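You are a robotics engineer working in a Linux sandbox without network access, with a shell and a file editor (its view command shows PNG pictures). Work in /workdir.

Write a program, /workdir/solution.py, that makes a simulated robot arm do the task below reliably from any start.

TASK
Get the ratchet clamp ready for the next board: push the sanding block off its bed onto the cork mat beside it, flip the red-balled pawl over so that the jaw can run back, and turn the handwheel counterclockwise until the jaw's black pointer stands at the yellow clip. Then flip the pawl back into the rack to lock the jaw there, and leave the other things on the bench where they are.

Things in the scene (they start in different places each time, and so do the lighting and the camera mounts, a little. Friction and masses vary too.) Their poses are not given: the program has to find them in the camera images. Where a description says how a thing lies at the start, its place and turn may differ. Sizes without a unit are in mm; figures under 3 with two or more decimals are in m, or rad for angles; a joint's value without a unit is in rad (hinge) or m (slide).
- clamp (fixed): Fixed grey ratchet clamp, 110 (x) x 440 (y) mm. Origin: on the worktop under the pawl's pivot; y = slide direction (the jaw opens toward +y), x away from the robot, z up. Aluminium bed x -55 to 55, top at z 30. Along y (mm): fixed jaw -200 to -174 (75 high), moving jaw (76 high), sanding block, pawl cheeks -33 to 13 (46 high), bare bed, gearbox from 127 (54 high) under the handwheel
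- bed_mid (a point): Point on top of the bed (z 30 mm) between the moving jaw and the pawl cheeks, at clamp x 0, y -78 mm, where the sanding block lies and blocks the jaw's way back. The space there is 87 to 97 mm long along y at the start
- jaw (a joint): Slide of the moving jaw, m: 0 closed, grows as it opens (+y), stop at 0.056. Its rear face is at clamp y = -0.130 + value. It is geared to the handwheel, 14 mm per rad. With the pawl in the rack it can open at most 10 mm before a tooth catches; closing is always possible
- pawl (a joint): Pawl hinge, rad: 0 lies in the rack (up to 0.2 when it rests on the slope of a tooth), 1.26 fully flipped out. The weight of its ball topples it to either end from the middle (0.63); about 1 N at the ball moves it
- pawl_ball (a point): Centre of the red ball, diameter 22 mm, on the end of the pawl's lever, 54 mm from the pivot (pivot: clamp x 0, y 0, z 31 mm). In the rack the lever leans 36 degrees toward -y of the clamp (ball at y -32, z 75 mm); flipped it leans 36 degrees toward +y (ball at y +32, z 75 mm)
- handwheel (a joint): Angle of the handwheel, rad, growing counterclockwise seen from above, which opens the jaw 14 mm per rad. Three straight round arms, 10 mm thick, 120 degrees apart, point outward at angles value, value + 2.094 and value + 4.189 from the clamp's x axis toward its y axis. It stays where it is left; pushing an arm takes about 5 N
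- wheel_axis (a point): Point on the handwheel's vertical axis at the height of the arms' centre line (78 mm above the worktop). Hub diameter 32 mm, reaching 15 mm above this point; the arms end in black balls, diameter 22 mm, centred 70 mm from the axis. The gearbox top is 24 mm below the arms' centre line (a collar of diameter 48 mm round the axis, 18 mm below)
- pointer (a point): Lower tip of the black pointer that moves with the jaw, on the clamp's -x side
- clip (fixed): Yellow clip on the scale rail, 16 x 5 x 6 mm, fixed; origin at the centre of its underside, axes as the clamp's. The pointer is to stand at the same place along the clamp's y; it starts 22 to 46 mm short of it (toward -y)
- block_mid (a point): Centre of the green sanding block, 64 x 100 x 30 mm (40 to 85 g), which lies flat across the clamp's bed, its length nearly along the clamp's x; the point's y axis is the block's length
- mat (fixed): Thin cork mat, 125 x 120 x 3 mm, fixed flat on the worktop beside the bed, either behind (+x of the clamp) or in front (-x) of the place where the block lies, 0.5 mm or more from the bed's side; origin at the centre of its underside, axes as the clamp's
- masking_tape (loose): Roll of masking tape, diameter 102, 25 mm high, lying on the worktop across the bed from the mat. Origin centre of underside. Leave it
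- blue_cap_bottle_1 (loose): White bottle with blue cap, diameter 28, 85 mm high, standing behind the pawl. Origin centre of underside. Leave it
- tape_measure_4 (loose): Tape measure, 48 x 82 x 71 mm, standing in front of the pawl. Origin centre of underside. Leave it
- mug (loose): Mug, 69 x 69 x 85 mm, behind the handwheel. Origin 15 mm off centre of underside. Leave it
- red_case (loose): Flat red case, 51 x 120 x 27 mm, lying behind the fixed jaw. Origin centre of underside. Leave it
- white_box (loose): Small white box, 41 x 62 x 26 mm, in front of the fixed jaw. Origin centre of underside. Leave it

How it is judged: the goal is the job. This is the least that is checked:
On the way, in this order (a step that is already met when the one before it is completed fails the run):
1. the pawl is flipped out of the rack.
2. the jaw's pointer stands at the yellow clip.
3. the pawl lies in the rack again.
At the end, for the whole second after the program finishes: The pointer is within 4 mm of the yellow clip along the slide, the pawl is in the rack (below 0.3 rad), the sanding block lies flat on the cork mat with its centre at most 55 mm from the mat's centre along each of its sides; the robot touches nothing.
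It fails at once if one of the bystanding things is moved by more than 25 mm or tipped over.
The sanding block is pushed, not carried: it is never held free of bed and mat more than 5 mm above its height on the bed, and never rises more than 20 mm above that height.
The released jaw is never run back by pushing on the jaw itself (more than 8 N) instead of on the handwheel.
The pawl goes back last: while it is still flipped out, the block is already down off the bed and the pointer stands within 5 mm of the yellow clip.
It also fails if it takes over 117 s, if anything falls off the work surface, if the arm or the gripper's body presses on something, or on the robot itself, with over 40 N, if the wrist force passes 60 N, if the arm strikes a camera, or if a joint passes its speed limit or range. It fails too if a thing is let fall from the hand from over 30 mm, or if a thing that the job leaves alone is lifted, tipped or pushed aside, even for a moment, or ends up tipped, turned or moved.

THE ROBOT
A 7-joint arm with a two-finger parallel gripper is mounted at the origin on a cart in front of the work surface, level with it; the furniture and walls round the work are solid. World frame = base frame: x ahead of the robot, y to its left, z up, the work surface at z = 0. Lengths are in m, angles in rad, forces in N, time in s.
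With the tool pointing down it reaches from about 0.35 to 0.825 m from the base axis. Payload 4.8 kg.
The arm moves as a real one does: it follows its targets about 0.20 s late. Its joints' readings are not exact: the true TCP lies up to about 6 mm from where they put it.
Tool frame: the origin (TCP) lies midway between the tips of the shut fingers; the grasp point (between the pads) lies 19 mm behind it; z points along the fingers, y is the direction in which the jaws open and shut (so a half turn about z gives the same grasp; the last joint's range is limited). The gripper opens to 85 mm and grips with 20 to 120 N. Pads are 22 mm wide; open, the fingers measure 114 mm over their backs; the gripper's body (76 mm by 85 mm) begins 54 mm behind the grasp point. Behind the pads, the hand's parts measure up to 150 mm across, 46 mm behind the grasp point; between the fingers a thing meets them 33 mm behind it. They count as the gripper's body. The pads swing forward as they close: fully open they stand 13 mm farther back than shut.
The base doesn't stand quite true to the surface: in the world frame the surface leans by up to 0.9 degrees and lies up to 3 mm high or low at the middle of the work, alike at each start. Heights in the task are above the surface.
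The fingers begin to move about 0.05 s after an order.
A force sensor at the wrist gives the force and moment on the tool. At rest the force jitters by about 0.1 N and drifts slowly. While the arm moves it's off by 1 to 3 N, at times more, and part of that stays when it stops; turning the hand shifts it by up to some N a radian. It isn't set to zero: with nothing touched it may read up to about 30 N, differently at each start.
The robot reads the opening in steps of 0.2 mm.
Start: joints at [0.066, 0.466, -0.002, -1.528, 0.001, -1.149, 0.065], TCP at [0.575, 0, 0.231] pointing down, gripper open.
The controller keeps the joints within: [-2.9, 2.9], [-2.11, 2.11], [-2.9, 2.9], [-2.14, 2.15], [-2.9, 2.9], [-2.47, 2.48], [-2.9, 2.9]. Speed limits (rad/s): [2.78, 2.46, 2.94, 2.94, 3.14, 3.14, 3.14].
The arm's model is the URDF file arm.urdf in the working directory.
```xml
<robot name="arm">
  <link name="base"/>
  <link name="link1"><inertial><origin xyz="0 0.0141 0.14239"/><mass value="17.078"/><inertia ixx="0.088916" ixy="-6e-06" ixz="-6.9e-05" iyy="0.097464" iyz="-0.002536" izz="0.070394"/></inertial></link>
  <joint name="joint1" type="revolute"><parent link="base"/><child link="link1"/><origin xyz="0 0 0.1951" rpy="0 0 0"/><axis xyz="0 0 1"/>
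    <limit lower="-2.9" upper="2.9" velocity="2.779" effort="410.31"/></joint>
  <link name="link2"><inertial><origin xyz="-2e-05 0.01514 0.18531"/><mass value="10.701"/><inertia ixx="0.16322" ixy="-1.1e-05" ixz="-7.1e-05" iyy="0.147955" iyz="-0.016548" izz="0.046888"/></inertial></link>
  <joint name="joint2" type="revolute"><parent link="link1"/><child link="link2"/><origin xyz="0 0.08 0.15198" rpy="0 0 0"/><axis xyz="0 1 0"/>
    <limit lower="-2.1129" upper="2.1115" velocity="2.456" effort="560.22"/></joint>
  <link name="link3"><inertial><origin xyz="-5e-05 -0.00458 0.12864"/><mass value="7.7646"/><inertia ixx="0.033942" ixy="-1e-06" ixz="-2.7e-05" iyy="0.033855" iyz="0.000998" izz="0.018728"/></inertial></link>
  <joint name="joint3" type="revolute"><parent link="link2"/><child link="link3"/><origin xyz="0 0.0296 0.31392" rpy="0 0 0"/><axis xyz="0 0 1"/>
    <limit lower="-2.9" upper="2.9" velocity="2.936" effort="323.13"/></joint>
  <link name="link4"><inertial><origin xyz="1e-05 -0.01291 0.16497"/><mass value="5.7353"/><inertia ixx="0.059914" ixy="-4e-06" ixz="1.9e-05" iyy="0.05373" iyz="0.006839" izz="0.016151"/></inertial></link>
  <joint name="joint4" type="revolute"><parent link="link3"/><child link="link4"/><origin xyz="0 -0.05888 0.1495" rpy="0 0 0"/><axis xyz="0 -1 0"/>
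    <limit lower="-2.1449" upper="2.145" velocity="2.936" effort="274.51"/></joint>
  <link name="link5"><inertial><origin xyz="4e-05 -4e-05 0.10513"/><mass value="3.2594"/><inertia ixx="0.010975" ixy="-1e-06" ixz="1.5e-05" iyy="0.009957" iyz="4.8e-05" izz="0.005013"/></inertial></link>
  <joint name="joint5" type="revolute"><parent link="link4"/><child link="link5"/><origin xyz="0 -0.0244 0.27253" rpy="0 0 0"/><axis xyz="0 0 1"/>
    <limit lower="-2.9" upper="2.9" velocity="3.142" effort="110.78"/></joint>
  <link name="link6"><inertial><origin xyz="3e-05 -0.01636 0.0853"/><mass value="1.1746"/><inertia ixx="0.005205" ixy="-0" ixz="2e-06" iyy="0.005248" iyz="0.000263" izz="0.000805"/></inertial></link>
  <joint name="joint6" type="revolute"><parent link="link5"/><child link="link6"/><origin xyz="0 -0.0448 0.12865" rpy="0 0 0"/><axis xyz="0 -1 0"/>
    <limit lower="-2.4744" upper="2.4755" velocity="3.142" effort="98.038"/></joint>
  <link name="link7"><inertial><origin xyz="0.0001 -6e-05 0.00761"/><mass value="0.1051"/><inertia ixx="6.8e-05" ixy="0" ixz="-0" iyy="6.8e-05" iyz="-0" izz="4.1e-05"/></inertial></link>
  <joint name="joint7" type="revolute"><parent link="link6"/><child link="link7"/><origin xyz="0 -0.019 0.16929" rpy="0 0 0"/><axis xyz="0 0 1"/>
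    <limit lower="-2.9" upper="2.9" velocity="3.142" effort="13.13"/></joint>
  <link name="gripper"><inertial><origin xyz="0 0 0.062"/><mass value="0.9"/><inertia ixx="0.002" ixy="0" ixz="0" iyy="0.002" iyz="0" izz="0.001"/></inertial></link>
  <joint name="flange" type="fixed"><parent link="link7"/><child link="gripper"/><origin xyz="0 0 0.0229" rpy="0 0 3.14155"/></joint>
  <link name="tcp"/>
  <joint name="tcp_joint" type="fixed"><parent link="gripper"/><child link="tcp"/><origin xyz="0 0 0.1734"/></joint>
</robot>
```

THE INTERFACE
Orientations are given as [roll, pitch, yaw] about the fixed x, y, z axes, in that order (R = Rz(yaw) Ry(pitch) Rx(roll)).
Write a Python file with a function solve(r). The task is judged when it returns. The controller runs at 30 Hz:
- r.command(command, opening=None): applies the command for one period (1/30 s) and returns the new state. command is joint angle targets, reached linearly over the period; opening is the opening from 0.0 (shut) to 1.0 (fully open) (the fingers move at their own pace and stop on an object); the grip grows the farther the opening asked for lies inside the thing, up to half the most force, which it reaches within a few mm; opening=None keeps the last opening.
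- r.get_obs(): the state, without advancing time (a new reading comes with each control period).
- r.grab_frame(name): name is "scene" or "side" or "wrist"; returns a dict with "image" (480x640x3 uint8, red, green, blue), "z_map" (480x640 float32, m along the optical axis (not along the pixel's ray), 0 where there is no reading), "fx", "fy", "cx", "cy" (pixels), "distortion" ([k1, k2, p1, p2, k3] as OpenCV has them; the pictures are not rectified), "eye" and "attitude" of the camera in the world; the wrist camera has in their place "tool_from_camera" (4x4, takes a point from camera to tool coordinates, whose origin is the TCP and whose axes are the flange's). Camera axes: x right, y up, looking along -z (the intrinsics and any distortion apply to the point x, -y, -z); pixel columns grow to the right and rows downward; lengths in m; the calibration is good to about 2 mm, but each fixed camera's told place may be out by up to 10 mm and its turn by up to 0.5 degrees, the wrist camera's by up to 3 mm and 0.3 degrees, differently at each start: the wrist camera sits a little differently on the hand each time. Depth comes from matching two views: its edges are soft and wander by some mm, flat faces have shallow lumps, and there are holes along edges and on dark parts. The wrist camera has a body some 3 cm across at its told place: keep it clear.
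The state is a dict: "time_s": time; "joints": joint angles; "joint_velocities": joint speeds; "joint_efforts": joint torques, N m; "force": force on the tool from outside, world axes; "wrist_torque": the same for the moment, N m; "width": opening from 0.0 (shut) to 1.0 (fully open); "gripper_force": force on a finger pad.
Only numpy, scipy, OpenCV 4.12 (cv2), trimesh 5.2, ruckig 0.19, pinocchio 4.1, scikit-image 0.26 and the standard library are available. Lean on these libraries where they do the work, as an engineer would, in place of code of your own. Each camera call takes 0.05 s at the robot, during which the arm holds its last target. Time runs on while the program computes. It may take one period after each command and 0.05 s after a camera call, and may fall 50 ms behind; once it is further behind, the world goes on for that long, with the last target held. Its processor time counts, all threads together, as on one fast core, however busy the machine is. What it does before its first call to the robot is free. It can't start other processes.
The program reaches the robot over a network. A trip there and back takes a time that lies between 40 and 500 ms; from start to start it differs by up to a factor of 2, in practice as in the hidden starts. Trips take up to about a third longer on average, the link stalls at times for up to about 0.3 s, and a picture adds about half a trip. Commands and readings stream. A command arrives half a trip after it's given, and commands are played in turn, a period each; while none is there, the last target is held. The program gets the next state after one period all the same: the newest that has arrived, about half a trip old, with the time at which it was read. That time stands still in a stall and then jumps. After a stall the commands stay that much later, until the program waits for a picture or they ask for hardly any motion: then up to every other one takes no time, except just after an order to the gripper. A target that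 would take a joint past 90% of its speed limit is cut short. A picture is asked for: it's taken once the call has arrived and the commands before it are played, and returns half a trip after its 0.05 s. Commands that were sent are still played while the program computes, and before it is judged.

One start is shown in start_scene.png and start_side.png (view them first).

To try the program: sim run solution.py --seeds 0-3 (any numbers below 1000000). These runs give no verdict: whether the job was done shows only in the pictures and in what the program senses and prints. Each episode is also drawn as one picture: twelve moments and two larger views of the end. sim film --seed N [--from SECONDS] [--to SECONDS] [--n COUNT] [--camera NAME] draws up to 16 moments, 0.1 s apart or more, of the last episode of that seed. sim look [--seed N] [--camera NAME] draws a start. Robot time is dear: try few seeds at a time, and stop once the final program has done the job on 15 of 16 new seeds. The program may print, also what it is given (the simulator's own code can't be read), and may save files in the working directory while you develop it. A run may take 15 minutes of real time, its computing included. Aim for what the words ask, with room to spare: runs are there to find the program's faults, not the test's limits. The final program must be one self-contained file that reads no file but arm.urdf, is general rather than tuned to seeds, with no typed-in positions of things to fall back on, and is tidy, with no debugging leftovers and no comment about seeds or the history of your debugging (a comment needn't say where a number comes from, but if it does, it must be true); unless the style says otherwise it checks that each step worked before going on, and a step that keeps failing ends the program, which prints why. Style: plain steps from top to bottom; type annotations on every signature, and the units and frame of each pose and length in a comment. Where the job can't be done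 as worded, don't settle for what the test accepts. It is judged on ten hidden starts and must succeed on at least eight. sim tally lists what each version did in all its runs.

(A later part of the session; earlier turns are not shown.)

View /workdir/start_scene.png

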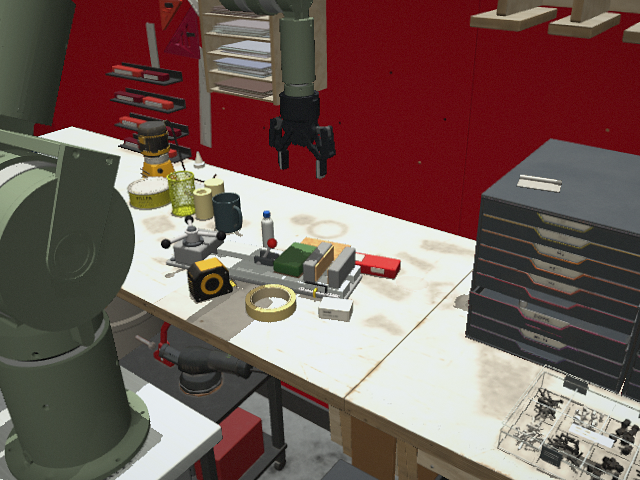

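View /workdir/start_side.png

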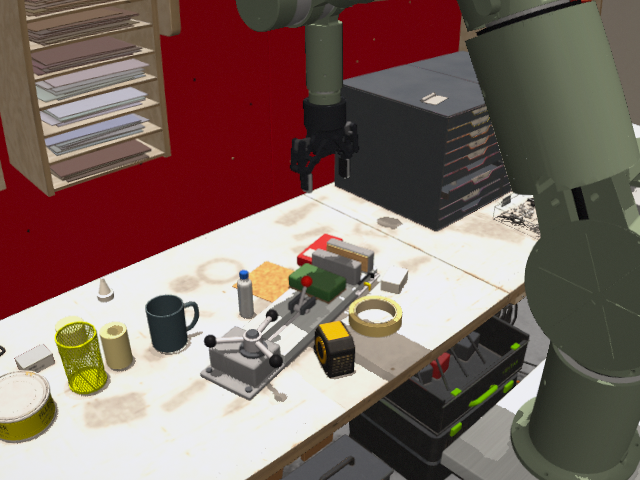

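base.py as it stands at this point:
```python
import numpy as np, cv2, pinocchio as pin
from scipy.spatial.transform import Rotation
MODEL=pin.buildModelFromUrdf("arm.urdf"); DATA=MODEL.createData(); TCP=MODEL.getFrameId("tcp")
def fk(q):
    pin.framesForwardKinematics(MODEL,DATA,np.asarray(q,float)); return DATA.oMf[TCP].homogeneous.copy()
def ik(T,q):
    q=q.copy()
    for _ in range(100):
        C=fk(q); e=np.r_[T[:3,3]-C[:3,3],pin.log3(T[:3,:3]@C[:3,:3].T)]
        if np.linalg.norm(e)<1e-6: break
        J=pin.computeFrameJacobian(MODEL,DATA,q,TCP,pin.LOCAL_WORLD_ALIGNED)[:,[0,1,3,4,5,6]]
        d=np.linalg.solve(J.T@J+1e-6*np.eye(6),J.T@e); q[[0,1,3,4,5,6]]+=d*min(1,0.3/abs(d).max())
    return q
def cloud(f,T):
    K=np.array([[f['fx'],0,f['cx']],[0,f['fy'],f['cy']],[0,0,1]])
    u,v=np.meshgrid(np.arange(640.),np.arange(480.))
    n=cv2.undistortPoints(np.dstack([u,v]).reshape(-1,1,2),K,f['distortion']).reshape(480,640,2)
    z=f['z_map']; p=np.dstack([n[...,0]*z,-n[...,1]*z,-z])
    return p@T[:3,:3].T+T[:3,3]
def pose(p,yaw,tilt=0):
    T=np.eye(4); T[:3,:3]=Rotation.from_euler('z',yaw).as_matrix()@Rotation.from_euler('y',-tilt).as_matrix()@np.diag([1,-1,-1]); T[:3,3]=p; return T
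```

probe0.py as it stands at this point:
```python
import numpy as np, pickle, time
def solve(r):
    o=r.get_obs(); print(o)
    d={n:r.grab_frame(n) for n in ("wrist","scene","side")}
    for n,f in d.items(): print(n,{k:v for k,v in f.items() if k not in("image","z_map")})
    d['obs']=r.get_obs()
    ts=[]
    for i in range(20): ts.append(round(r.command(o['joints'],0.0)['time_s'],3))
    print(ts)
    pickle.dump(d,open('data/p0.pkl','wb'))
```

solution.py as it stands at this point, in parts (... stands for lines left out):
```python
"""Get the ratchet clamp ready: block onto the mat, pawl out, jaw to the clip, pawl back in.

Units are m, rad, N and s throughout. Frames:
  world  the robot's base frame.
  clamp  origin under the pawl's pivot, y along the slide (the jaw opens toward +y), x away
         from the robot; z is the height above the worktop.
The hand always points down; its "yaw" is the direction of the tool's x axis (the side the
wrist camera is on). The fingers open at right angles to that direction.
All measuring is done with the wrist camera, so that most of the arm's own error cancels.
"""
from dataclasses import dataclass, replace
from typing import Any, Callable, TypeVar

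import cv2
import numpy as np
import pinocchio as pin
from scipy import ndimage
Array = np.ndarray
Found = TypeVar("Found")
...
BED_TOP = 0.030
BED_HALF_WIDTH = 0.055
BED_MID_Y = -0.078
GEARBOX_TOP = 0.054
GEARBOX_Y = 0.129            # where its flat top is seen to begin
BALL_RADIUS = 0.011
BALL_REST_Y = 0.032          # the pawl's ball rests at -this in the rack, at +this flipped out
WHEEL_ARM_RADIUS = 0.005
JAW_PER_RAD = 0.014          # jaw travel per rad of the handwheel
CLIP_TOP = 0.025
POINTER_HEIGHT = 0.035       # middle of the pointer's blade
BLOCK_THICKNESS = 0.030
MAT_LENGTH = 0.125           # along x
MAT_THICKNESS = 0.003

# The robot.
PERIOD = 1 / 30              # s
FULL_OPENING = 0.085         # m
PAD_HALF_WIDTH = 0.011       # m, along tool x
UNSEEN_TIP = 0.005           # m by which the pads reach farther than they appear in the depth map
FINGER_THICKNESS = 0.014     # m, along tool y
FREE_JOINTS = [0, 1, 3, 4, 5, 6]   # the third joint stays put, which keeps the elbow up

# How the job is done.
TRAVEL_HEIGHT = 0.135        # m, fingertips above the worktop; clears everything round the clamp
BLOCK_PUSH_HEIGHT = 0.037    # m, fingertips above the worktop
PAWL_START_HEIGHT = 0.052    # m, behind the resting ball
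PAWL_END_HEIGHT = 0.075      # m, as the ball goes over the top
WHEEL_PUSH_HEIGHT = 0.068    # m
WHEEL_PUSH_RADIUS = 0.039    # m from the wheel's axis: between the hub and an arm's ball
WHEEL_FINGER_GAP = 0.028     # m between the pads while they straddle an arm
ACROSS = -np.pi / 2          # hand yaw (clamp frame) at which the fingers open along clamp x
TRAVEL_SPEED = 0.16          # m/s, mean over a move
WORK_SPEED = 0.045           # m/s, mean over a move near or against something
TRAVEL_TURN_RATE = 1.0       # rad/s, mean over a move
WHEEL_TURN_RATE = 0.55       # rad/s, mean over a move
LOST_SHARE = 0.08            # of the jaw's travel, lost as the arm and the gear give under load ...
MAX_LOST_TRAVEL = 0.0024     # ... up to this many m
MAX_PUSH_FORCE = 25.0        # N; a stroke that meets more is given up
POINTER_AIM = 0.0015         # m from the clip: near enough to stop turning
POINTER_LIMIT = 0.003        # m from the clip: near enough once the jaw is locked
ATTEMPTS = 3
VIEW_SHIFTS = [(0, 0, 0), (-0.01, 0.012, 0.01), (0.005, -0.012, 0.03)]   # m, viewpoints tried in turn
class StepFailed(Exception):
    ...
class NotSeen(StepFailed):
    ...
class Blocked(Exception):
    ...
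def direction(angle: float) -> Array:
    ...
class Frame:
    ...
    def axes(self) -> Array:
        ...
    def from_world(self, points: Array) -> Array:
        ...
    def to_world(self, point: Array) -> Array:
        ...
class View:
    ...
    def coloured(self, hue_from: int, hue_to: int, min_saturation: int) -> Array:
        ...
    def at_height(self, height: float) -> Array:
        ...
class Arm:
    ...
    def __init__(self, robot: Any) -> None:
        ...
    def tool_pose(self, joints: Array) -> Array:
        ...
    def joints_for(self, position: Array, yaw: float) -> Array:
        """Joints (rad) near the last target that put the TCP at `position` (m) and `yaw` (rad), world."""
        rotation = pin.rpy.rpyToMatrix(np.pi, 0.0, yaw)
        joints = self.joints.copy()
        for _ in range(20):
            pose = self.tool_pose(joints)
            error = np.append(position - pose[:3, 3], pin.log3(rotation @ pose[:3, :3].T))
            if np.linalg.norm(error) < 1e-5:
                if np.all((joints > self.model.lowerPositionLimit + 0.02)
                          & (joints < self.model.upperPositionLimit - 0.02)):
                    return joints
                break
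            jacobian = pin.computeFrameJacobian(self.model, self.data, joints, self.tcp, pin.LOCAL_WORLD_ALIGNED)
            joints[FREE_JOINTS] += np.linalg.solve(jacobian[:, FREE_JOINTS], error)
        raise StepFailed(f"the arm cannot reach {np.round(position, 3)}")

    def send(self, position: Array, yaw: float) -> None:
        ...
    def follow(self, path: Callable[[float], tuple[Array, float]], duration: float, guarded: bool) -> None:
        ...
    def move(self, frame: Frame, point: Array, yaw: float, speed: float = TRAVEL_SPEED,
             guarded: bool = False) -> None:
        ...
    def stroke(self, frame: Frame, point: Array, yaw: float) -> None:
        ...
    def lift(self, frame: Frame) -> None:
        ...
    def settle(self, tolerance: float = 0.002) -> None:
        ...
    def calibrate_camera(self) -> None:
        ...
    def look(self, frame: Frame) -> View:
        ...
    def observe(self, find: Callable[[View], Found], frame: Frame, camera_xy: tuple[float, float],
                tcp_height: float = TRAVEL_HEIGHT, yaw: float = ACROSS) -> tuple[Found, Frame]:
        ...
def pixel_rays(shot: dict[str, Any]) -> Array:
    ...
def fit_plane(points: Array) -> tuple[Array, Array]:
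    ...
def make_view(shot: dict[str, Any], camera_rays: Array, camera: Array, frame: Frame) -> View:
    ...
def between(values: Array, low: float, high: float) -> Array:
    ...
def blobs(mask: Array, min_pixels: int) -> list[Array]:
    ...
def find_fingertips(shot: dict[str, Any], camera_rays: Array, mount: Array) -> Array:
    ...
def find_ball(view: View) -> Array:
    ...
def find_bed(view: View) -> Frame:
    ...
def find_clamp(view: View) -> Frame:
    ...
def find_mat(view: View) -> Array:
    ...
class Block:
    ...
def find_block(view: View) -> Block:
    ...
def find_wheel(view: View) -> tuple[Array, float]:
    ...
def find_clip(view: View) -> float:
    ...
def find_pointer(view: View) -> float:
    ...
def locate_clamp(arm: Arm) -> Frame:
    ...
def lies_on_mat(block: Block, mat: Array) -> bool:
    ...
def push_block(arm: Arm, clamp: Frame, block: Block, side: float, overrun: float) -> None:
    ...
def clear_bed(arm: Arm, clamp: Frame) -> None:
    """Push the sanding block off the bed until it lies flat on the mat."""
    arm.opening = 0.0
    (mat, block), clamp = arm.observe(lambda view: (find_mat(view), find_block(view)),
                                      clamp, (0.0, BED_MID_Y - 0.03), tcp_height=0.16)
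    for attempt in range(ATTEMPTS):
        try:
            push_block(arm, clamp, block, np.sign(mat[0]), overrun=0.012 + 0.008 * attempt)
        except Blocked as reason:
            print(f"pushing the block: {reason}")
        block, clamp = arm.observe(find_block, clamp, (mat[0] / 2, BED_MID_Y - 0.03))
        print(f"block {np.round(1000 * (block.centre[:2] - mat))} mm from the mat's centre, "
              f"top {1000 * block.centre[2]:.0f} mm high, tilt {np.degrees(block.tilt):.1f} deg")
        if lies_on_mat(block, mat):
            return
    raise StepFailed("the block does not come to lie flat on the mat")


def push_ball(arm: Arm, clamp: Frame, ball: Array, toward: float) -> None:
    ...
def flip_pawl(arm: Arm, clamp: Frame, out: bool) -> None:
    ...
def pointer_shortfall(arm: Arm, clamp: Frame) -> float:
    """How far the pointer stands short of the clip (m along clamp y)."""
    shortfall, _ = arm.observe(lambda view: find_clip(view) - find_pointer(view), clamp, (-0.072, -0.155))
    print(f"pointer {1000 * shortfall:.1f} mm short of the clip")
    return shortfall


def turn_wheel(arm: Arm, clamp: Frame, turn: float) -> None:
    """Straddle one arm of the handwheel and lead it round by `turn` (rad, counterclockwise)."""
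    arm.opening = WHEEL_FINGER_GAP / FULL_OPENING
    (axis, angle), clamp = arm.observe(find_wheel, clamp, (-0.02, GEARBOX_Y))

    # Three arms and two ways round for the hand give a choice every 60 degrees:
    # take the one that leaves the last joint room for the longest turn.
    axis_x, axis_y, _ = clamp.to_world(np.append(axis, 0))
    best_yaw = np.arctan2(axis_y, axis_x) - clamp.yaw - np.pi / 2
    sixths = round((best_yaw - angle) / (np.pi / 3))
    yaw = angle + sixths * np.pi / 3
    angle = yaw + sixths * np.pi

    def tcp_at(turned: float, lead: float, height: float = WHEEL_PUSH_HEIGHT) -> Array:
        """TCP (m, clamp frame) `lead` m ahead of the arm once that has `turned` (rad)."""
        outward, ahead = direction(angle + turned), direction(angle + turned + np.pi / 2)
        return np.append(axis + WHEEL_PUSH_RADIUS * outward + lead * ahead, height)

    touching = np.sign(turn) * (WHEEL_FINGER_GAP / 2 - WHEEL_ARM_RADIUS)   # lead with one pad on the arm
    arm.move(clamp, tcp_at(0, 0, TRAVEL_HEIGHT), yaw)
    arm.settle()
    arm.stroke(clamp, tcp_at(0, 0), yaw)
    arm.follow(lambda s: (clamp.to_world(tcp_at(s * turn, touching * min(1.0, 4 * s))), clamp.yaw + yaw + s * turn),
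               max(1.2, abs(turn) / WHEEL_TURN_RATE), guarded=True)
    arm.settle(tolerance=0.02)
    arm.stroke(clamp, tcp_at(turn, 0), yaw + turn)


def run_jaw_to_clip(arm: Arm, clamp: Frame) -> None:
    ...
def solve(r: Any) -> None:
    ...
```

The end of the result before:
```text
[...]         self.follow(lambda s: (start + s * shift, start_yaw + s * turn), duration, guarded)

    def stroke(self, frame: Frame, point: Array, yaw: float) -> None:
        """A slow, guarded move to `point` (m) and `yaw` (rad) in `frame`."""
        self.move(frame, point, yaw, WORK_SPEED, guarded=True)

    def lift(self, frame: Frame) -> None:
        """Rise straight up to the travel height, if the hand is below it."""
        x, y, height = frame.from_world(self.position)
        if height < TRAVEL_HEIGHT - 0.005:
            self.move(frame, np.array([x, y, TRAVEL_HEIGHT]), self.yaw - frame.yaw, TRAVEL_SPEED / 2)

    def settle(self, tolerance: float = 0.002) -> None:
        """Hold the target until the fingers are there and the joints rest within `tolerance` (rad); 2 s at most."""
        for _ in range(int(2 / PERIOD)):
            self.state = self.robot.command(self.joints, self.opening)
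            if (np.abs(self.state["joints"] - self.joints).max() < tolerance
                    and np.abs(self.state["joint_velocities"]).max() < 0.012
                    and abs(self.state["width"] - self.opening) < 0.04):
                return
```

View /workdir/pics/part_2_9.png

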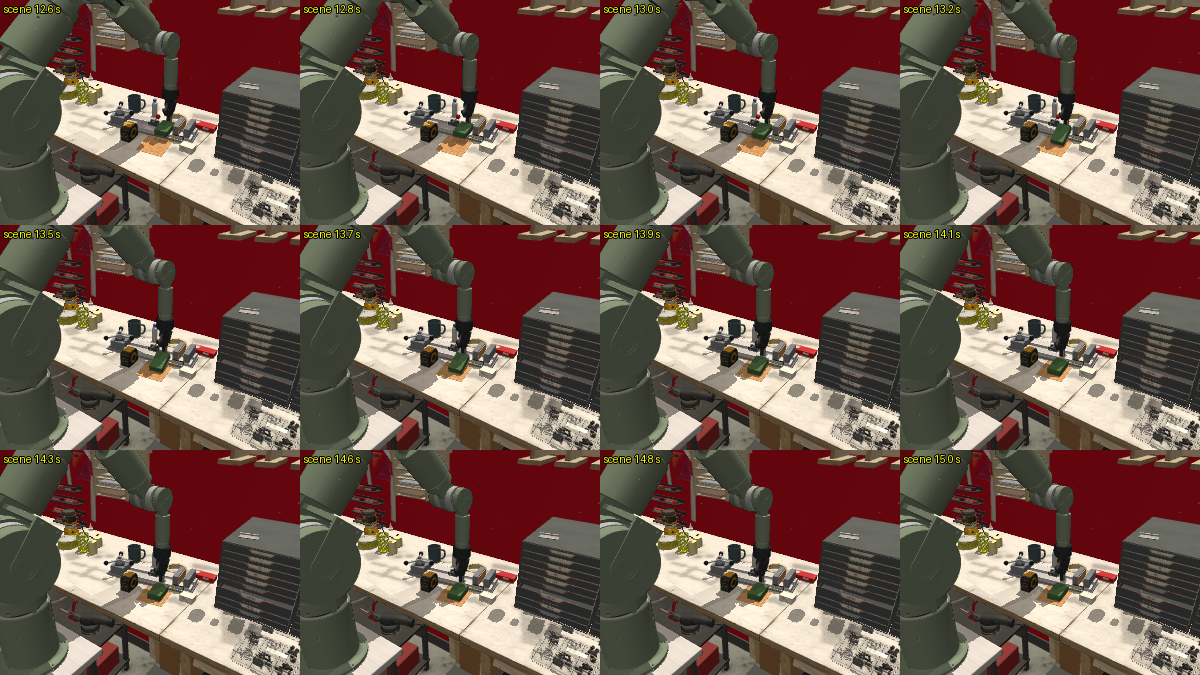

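```bash
cd /workdir; sim run solution.py --seeds 100-103 | grep -v drawn; sim run solution.py --seeds 104-107 | grep -v drawn
```

```text
seed 100: stopped at 33.49 s: the arm or the gripper's body pressed on something with over 40 N (arm wrist1 on battery_shelf_c3) (33.49 s, 0.49 s of it while the program computed)
  peaks (forces smoothed over 0.04 s; joint_speed as a share of its limit): {'wrist_N': 1.41, 'joint_speed': 0.41}
  printed:
    block [9. 7.] mm from the mat's centre, top 30 mm high, tilt 0.1 deg
    pawl out: ball at y 31 mm
    pointer 35.4 mm short of the clip
seed 101: ran (61.82 s, 0.63 s of it while the program computed)
  peaks (forces smoothed over 0.04 s; joint_speed as a share of its limit): {'wrist_N': 8.06, 'joint_speed': 0.43}
  printed:
    block [11.  7.] mm from the mat's centre, top 30 mm high, tilt 0.2 deg
    pawl out: ball at y 31 mm
    pointer 42.3 mm short of the clip
    pointer 0.3 mm short of the clip
    pawl in: ball at y -33 mm
    pointer -0.2 mm short of the clip
    done: the block is on the mat and the jaw is locked at the clip
seed 102: ran (63.57 s, 0.54 s of it while the program computed)
  peaks (forces smoothed over 0.04 s; joint_speed as a share of its limit): {'wrist_N': 7.76, 'joint_speed': 0.42}
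  printed:
    block [-12.  -2.] mm from the mat's centre, top 30 mm high, tilt 0.1 deg
    pawl out: ball at y 30 mm
    pointer 34.9 mm short of the clip
    pointer 0.9 mm short of the clip
    pawl in: ball at y -26 mm
    pointer 0.8 mm short of the clip
    done: the block is on the mat and the jaw is locked at the clip
seed 103: ran (59.68 s, 0.62 s of it while the program computed)
  peaks (forces smoothed over 0.04 s; joint_speed as a share of its limit): {'wrist_N': 7.64, 'joint_speed': 0.43}
  printed:
    block [-11.   4.] mm from the mat's centre, top 30 mm high, tilt 0.2 deg
    pawl out: ball at y 32 mm
    pointer 22.5 mm short of the clip
    pointer 0.5 mm short of the clip
    pawl in: ball at y -31 mm
    pointer 0.5 mm short of the clip
    done: the block is on the mat and the jaw is locked at the clip
4 run
seed 104: ran (68.63 s, 0.39 s of it while the program computed)
  peaks (forces smoothed over 0.04 s; joint_speed as a share of its limit): {'wrist_N': 7.87, 'joint_speed': 0.43}
  printed:
    block [ 9. -2.] mm from the mat's centre, top 30 mm high, tilt 0.2 deg
    pawl out: ball at y 30 mm
    pointer 37.4 mm short of the clip
    pointer -0.7 mm short of the clip
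    pawl in: ball at y -33 mm
    pointer -1.5 mm short of the clip
    done: the block is on the mat and the jaw is locked at the clip
seed 105: ran (62.8 s, 0.5 s of it while the program computed)
  peaks (forces smoothed over 0.04 s; joint_speed as a share of its limit): {'wrist_N': 8.45, 'joint_speed': 0.41}
  printed:
    block [-10.   3.] mm from the mat's centre, top 30 mm high, tilt 0.1 deg
    pawl out: ball at y 30 mm
    pointer 31.8 mm short of the clip
    pointer 0.1 mm short of the clip
    pawl in: ball at y -34 mm
    pointer 1.2 mm short of the clip
    done: the block is on the mat and the jaw is locked at the clip
seed 106: ran (62.37 s, 0.48 s of it while the program computed)
  peaks (forces smoothed over 0.04 s; joint_speed as a share of its limit): {'wrist_N': 8.38, 'joint_speed': 0.42}
  printed:
    block [6. 6.] mm from the mat's centre, top 30 mm high, tilt 0.1 deg
    pawl out: ball at y 29 mm
    pointer 26.1 mm short of the clip
    pointer 0.3 mm short of the clip
    pawl in: ball at y -34 mm
    pointer -0.3 mm short of the clip
    done: the block is on the mat and the jaw is locked at the clip
seed 107: ran (61.52 s, 0.7 s of it while the program computed)
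  peaks (forces smoothed over 0.04 s; joint_speed as a share of its limit): {'wrist_N': 8.08, 'joint_speed': 0.41}
  printed:
    block [12.  4.] mm from the mat's centre, top 30 mm high, tilt 0.1 deg
    pawl out: ball at y 30 mm
    pointer 29.7 mm short of the clip
    pointer 0.6 mm short of the clip
    pawl in: ball at y -32 mm
    pointer 0.1 mm short of the clip
    done: the block is on the mat and the jaw is locked at the clip
4 run
```

```bash
cd /workdir; sim film --seed 100 --from 31 --to 33.5 --n 4 --camera scene; ls -t pics | head -12; cat > probe2.py <<'E'
import pickle
def solve(r):
    d={n:r.grab_frame(n) for n in ("wrist","scene","side")}; d['obs']=r.get_obs()
    pickle.dump(d,open('data/p2.pkl','wb'))
E
sim run probe2.py --seeds 100; cp $(ls -t pics/film_*_100.png | tail -1) m0.png
```

View /workdir/m0.png

```text
picture: /workdir/pics/part_3_100.png
part_3_100.png
film_26_107.png
film_26_106.png
film_26_105.png
film_26_104.png
film_22_103.png
film_22_102.png
film_22_101.png
film_22_100.png
part_2_9.png
film_18_10.png
film_18_9.png
seed 100: ran (2.34 s)
  peaks (forces smoothed over 0.04 s; joint_speed as a share of its limit): {'wrist_N': 0.01, 'joint_speed': 0.0}
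1 run
```

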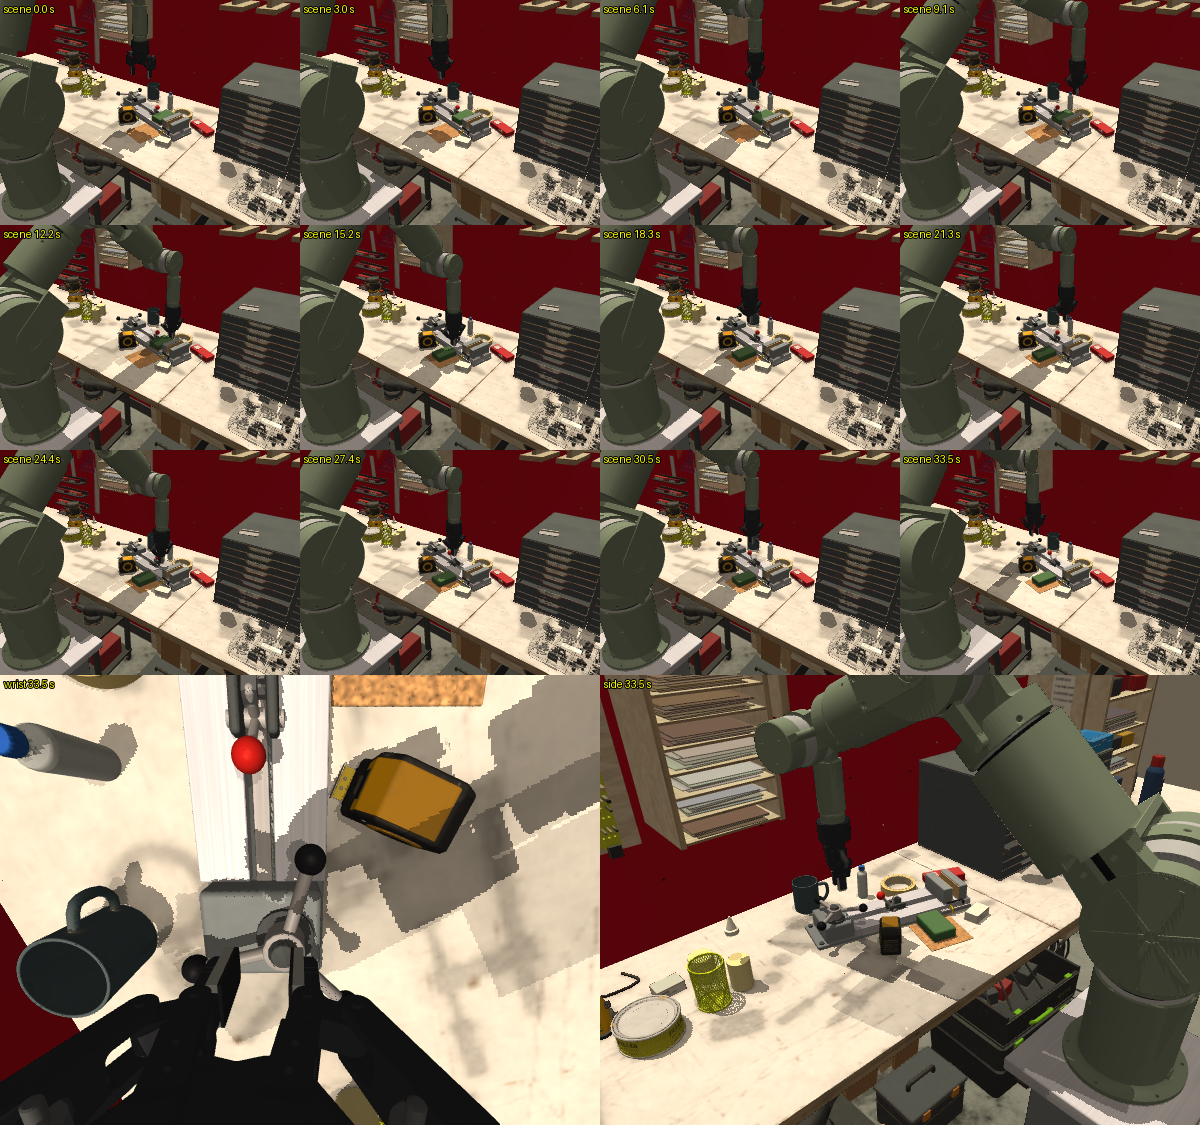

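```bash
cd /workdir; cat > mp.py <<'E'
from base import *
import pickle
out=[]
for n in ('p2','p0'):
  d=pickle.load(open(f'data/{n}.pkl','rb')); P=[];C=[]
  for k in ('scene','side'):
    f=d[k]; T=np.eye(4); T[:3,:3]=Rotation.from_euler('xyz',f['attitude']).as_matrix(); T[:3,3]=f['eye']
    m=f['z_map']>0; P.append(cloud(f,T)[m]); C.append(f['image'][m][:,::-1])
  P=np.vstack(P);C=np.vstack(C)
  def draw(m,a,b,a0,b0,H):
    im=np.full((H,800,3),255,'u1'); u=((a0-a[m])*600).astype(int); v=((b0-b[m])*600).astype(int); k=(u>=0)&(u<800)&(v>=0)&(v<H); im[v[k],u[k]]=C[m][k]
    for g in np.arange(-1,1.3,.1):
      u=int((a0-g)*600); v=int((b0-g)*600)
      if 0<=u<800: im[::4,u]=(255,0,0); cv2.putText(im,'%.1f'%g,(u,12),0,.4,(0,0,0))
      if 0<=v<H: im[v,::4]=(255,0,0); cv2.putText(im,'%.1f'%g,(0,v),0,.4,(0,0,0))
    return im
  out.append(np.vstack([draw(P[:,2]>.14,P[:,1],P[:,0],.7,1.15,500),draw((P[:,1]>-.2)&(P[:,1]<.6),-P[:,0],P[:,2],0,.8,500)]))
  s=P[(P[:,2]>.15)&(P[:,0]>.68)&(P[:,1]>.1)&(P[:,1]<.7)]; print(np.percentile(s[:,0],[.1,1,5,50]))
cv2.imwrite('m.png',np.hstack(out))
q=d['obs']['joints']; pin.forwardKinematics(MODEL,DATA,q); print([DATA.oMi[i].translation.round(3) for i in range(4,8)])
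E
python mp.py
```

View /workdir/m.png

```text
[0.70729982 0.73575002 0.74840853 0.79311287]
[0.70790519 0.72118487 0.74857047 0.7814774 ]
[array([0.204, 0.064, 0.761]), array([0.454, 0.056, 0.649]), array([0.574, 0.019, 0.596]), array([0.575, 0.   , 0.427])]
```

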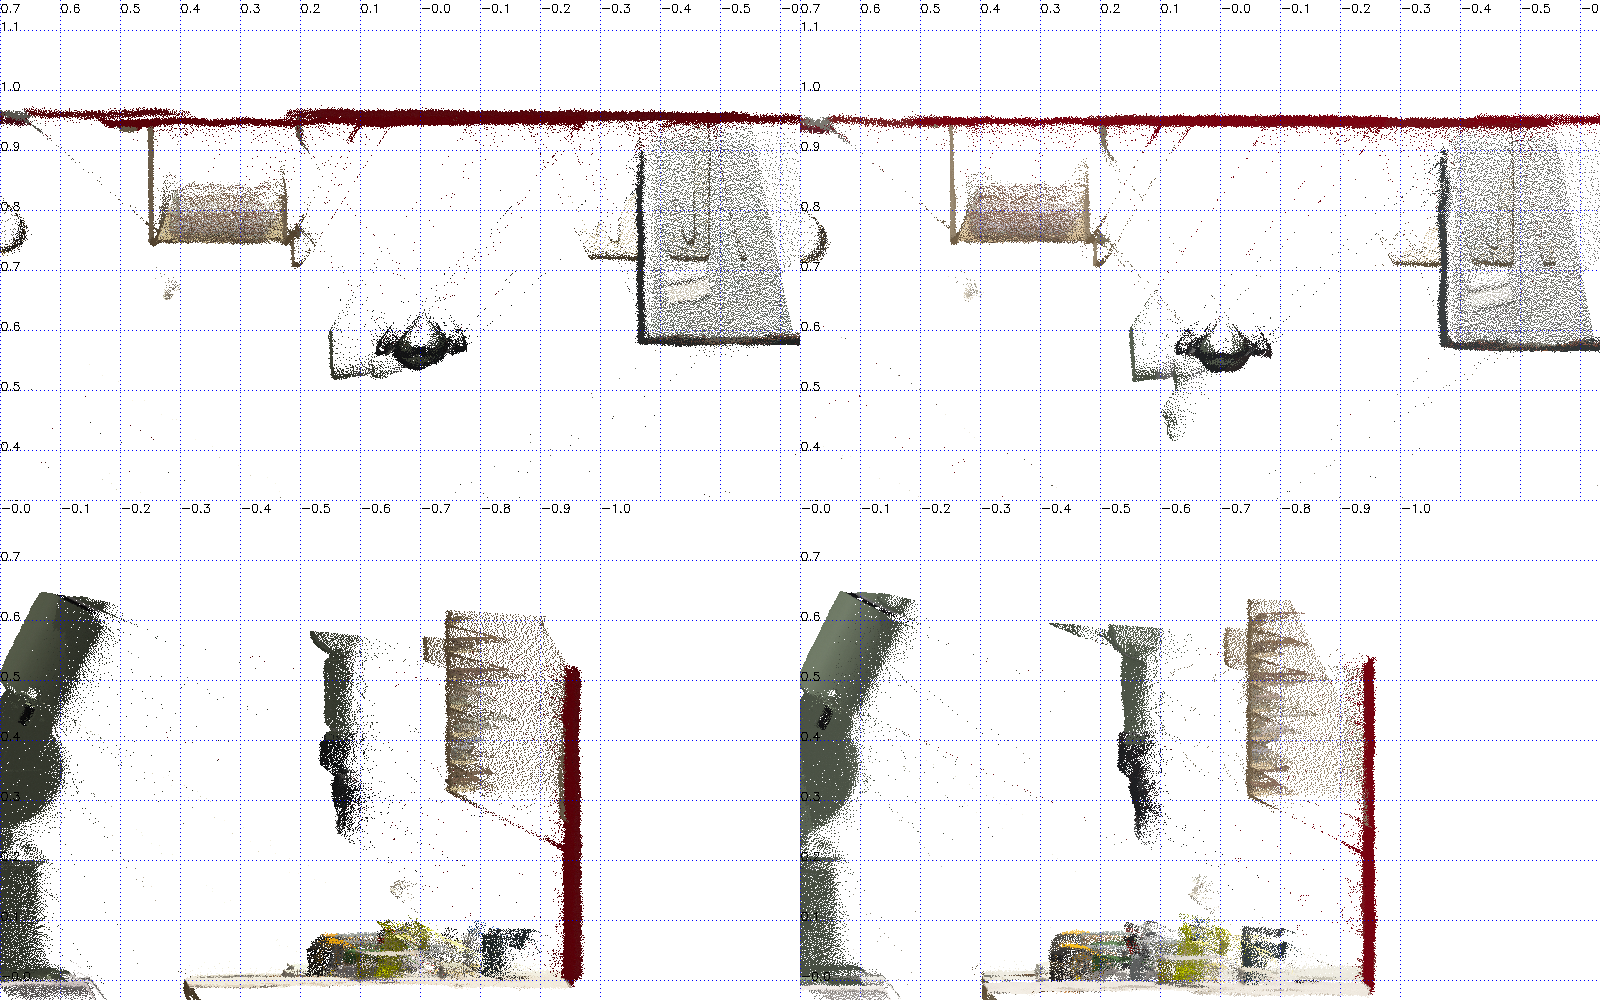

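```bash
cd /workdir; python - <<'E'
s=open('solution.py').read()
def rep(a,b):
    global s
    assert s.count(a)==1,a
    s=s.replace(a,b)
rep('''The hand always points down; its "yaw" is the direction of the tool's x axis (the side the
wrist camera is on). The fingers open at right angles to that direction.
''','''The hand points down, leaning a little when it reaches far out. Its "yaw" is the direction of the
tool's x axis (the side the wrist camera is on); the fingers open at right angles to that.
''')
rep("FREE_JOINTS =","""WRIST_TO_TCP = 0.366         # m
MAX_WRIST_X = 0.61           # m, world; keeps the wrist clear of the shelves on the wall behind the bench
MAX_HAND_TWIST = 2.6         # rad of yaw either side of the arm's bearing; the last joint allows a little more
FREE_JOINTS =""")
rep('''        rotation = pin.rpy.rpyToMatrix(np.pi, 0.0, yaw)
''','''        lean = np.arcsin(max(0.0, position[0] - MAX_WRIST_X) / WRIST_TO_TCP)
        rotation = pin.rpy.rpyToMatrix(0.0, -lean, 0.0) @ pin.rpy.rpyToMatrix(np.pi, 0.0, yaw)
''')
rep("clamp, (0.0, BED_MID_Y - 0.03), tcp_height=0.16)","clamp, viewpoint)")
rep("clamp, (mat[0] / 2, BED_MID_Y - 0.03))","clamp, viewpoint)")
rep('''    (mat, block), clamp = arm.observe(lambda view: (find_mat(view), find_block(view)),
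                                      clamp, viewpoint)''','''    viewpoint = (0.0, BED_MID_Y - 0.025)
    (mat, block), clamp = arm.observe(lambda view: (find_mat(view), find_block(view)), clamp, viewpoint)''')
a=s.index("\n    # Three arms and two ways"); b=s.index("    def tcp_at(")
s=s[:a]+'''    axis_x, axis_y, _ = clamp.to_world(np.append(axis, 0))
    angle, yaw = choose_hold(angle, turn, np.arctan2(axis_y, axis_x) - clamp.yaw, arm.camera_mount[0, 3])

'''+s[b:]
rep('''def turn_wheel(''','''def choose_hold(angle: float, turn: float, bearing: float, camera_reach: float) -> tuple[float, float]:
    """Direction of the wheel's arm to take, and the hand's yaw on it, for a `turn` (all rad, clamp frame).

    `angle` is the direction of any arm, `bearing` that from the robot's base to the wheel, and the
    camera stands `camera_reach` (m) out from the hand. Of the holds that the last joint can carry
    through the turn, it is the one that keeps fingers and camera nearest the robot, away from the wall.
    """
    holds = []
    for sixths in range(-4, 5):   # three arms and two ways round give a hold every 60 degrees
        yaws = angle + sixths * np.pi / 3 + np.linspace(0, turn, 9)
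        if np.abs(yaws - bearing).max() < MAX_HAND_TWIST:
            angles = yaws + sixths * np.pi
            finger_x = WHEEL_PUSH_RADIUS * np.cos(angles)
            camera_x = (finger_x + camera_reach * np.cos(yaws))[[0, -1]]   # it is high up only at the ends
            holds.append((max(finger_x.max(), camera_x.max()), angles[0], yaws[0]))
    if not holds:
        raise StepFailed(f"the hand cannot turn the handwheel by {turn:.1f} rad")
    return min(holds)[1:]


def turn_wheel(''')
open('solution.py','w').write(s)
E
for s in $(seq 200 279); do echo $s $(sim look --seed $s --camera wrist | cut -d' ' -f2); done > looks.txt
python - <<'E'
from solution import *
from base import fk
import pickle
d=pickle.load(open('data/p0.pkl','rb')); f=d['wrist']; rays=pixel_rays(f); T=fk(d['obs']['joints'])@f['tool_from_camera']; R=rays@T[:3,:3].T
at=lambda h: T[:2,3]+R[...,:2]*(h-T[2,3])/R[...,2:]
rows=[]
for l in open('looks.txt'):
    s,p=l.split(); hsv=cv2.cvtColor(cv2.imread(p),cv2.COLOR_BGR2HSV); v=View(None,hsv,None,None,None)
    g=blobs(v.coloured(36,85,60),1500)[0]; pts=at(.055)[g]; c,sz,a=cv2.minAreaRect(pts.astype('f4'))
    bs=[b for b in blobs(ndimage.binary_opening(v.coloured(170,7,120),iterations=2),100) if b.sum()<900]
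    b=min((at(.075)[b].mean(0) for b in bs),key=lambda q:np.linalg.norm(q-c)); yaw=(np.radians(a)+np.pi/4)%(np.pi/2)-np.pi/4
    o=b+.03*direction(yaw+np.pi/2); w=o+.162*direction(yaw+np.pi/2)-.022*direction(yaw)
    rows.append([int(s),*o,yaw,*w])
r=np.array(rows); np.set_printoptions(suppress=True,precision=3); print(r.min(0),r.max(0)); print(r[np.argsort(-r[:,4])[:8]]); print(r[np.argsort(r[:,4])[:3]]); print(r[np.argsort(r[:,1])[:3]]);print(r[np.argsort(r[:,2])[[0,1,-2,-1]]])
E
```

```text
[200.      0.502  -0.078  -0.335   0.446   0.08 ] [279.      0.654   0.097   0.349   0.686   0.248]
[[275.      0.654  -0.026  -0.331   0.686   0.135]
 [277.      0.635  -0.01   -0.31    0.663   0.151]
 [209.      0.626  -0.024  -0.335   0.658   0.136]
 [245.      0.629   0.008  -0.258   0.649   0.17 ]
 [224.      0.628   0.022  -0.205   0.64    0.185]
 [250.      0.623  -0.002  -0.204   0.634   0.161]
 [267.      0.609   0.027  -0.288   0.634   0.189]
 [261.      0.611  -0.037  -0.144   0.613   0.126]]
[[219.      0.522   0.01    0.349   0.446   0.155]
 [273.      0.502   0.03    0.193   0.45    0.184]
 [230.      0.53    0.057   0.301   0.461   0.206]]
[[273.      0.502   0.03    0.193   0.45    0.184]
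 [244.      0.507   0.032   0.058   0.476   0.192]
 [239.      0.508  -0.032  -0.086   0.5     0.132]]
[[263.      0.574  -0.078   0.005   0.552   0.084]
 [211.      0.553  -0.076   0.03    0.526   0.085]
 [243.      0.544   0.093   0.22    0.487   0.246]
 [257.      0.562   0.097   0.264   0.499   0.248]]
```

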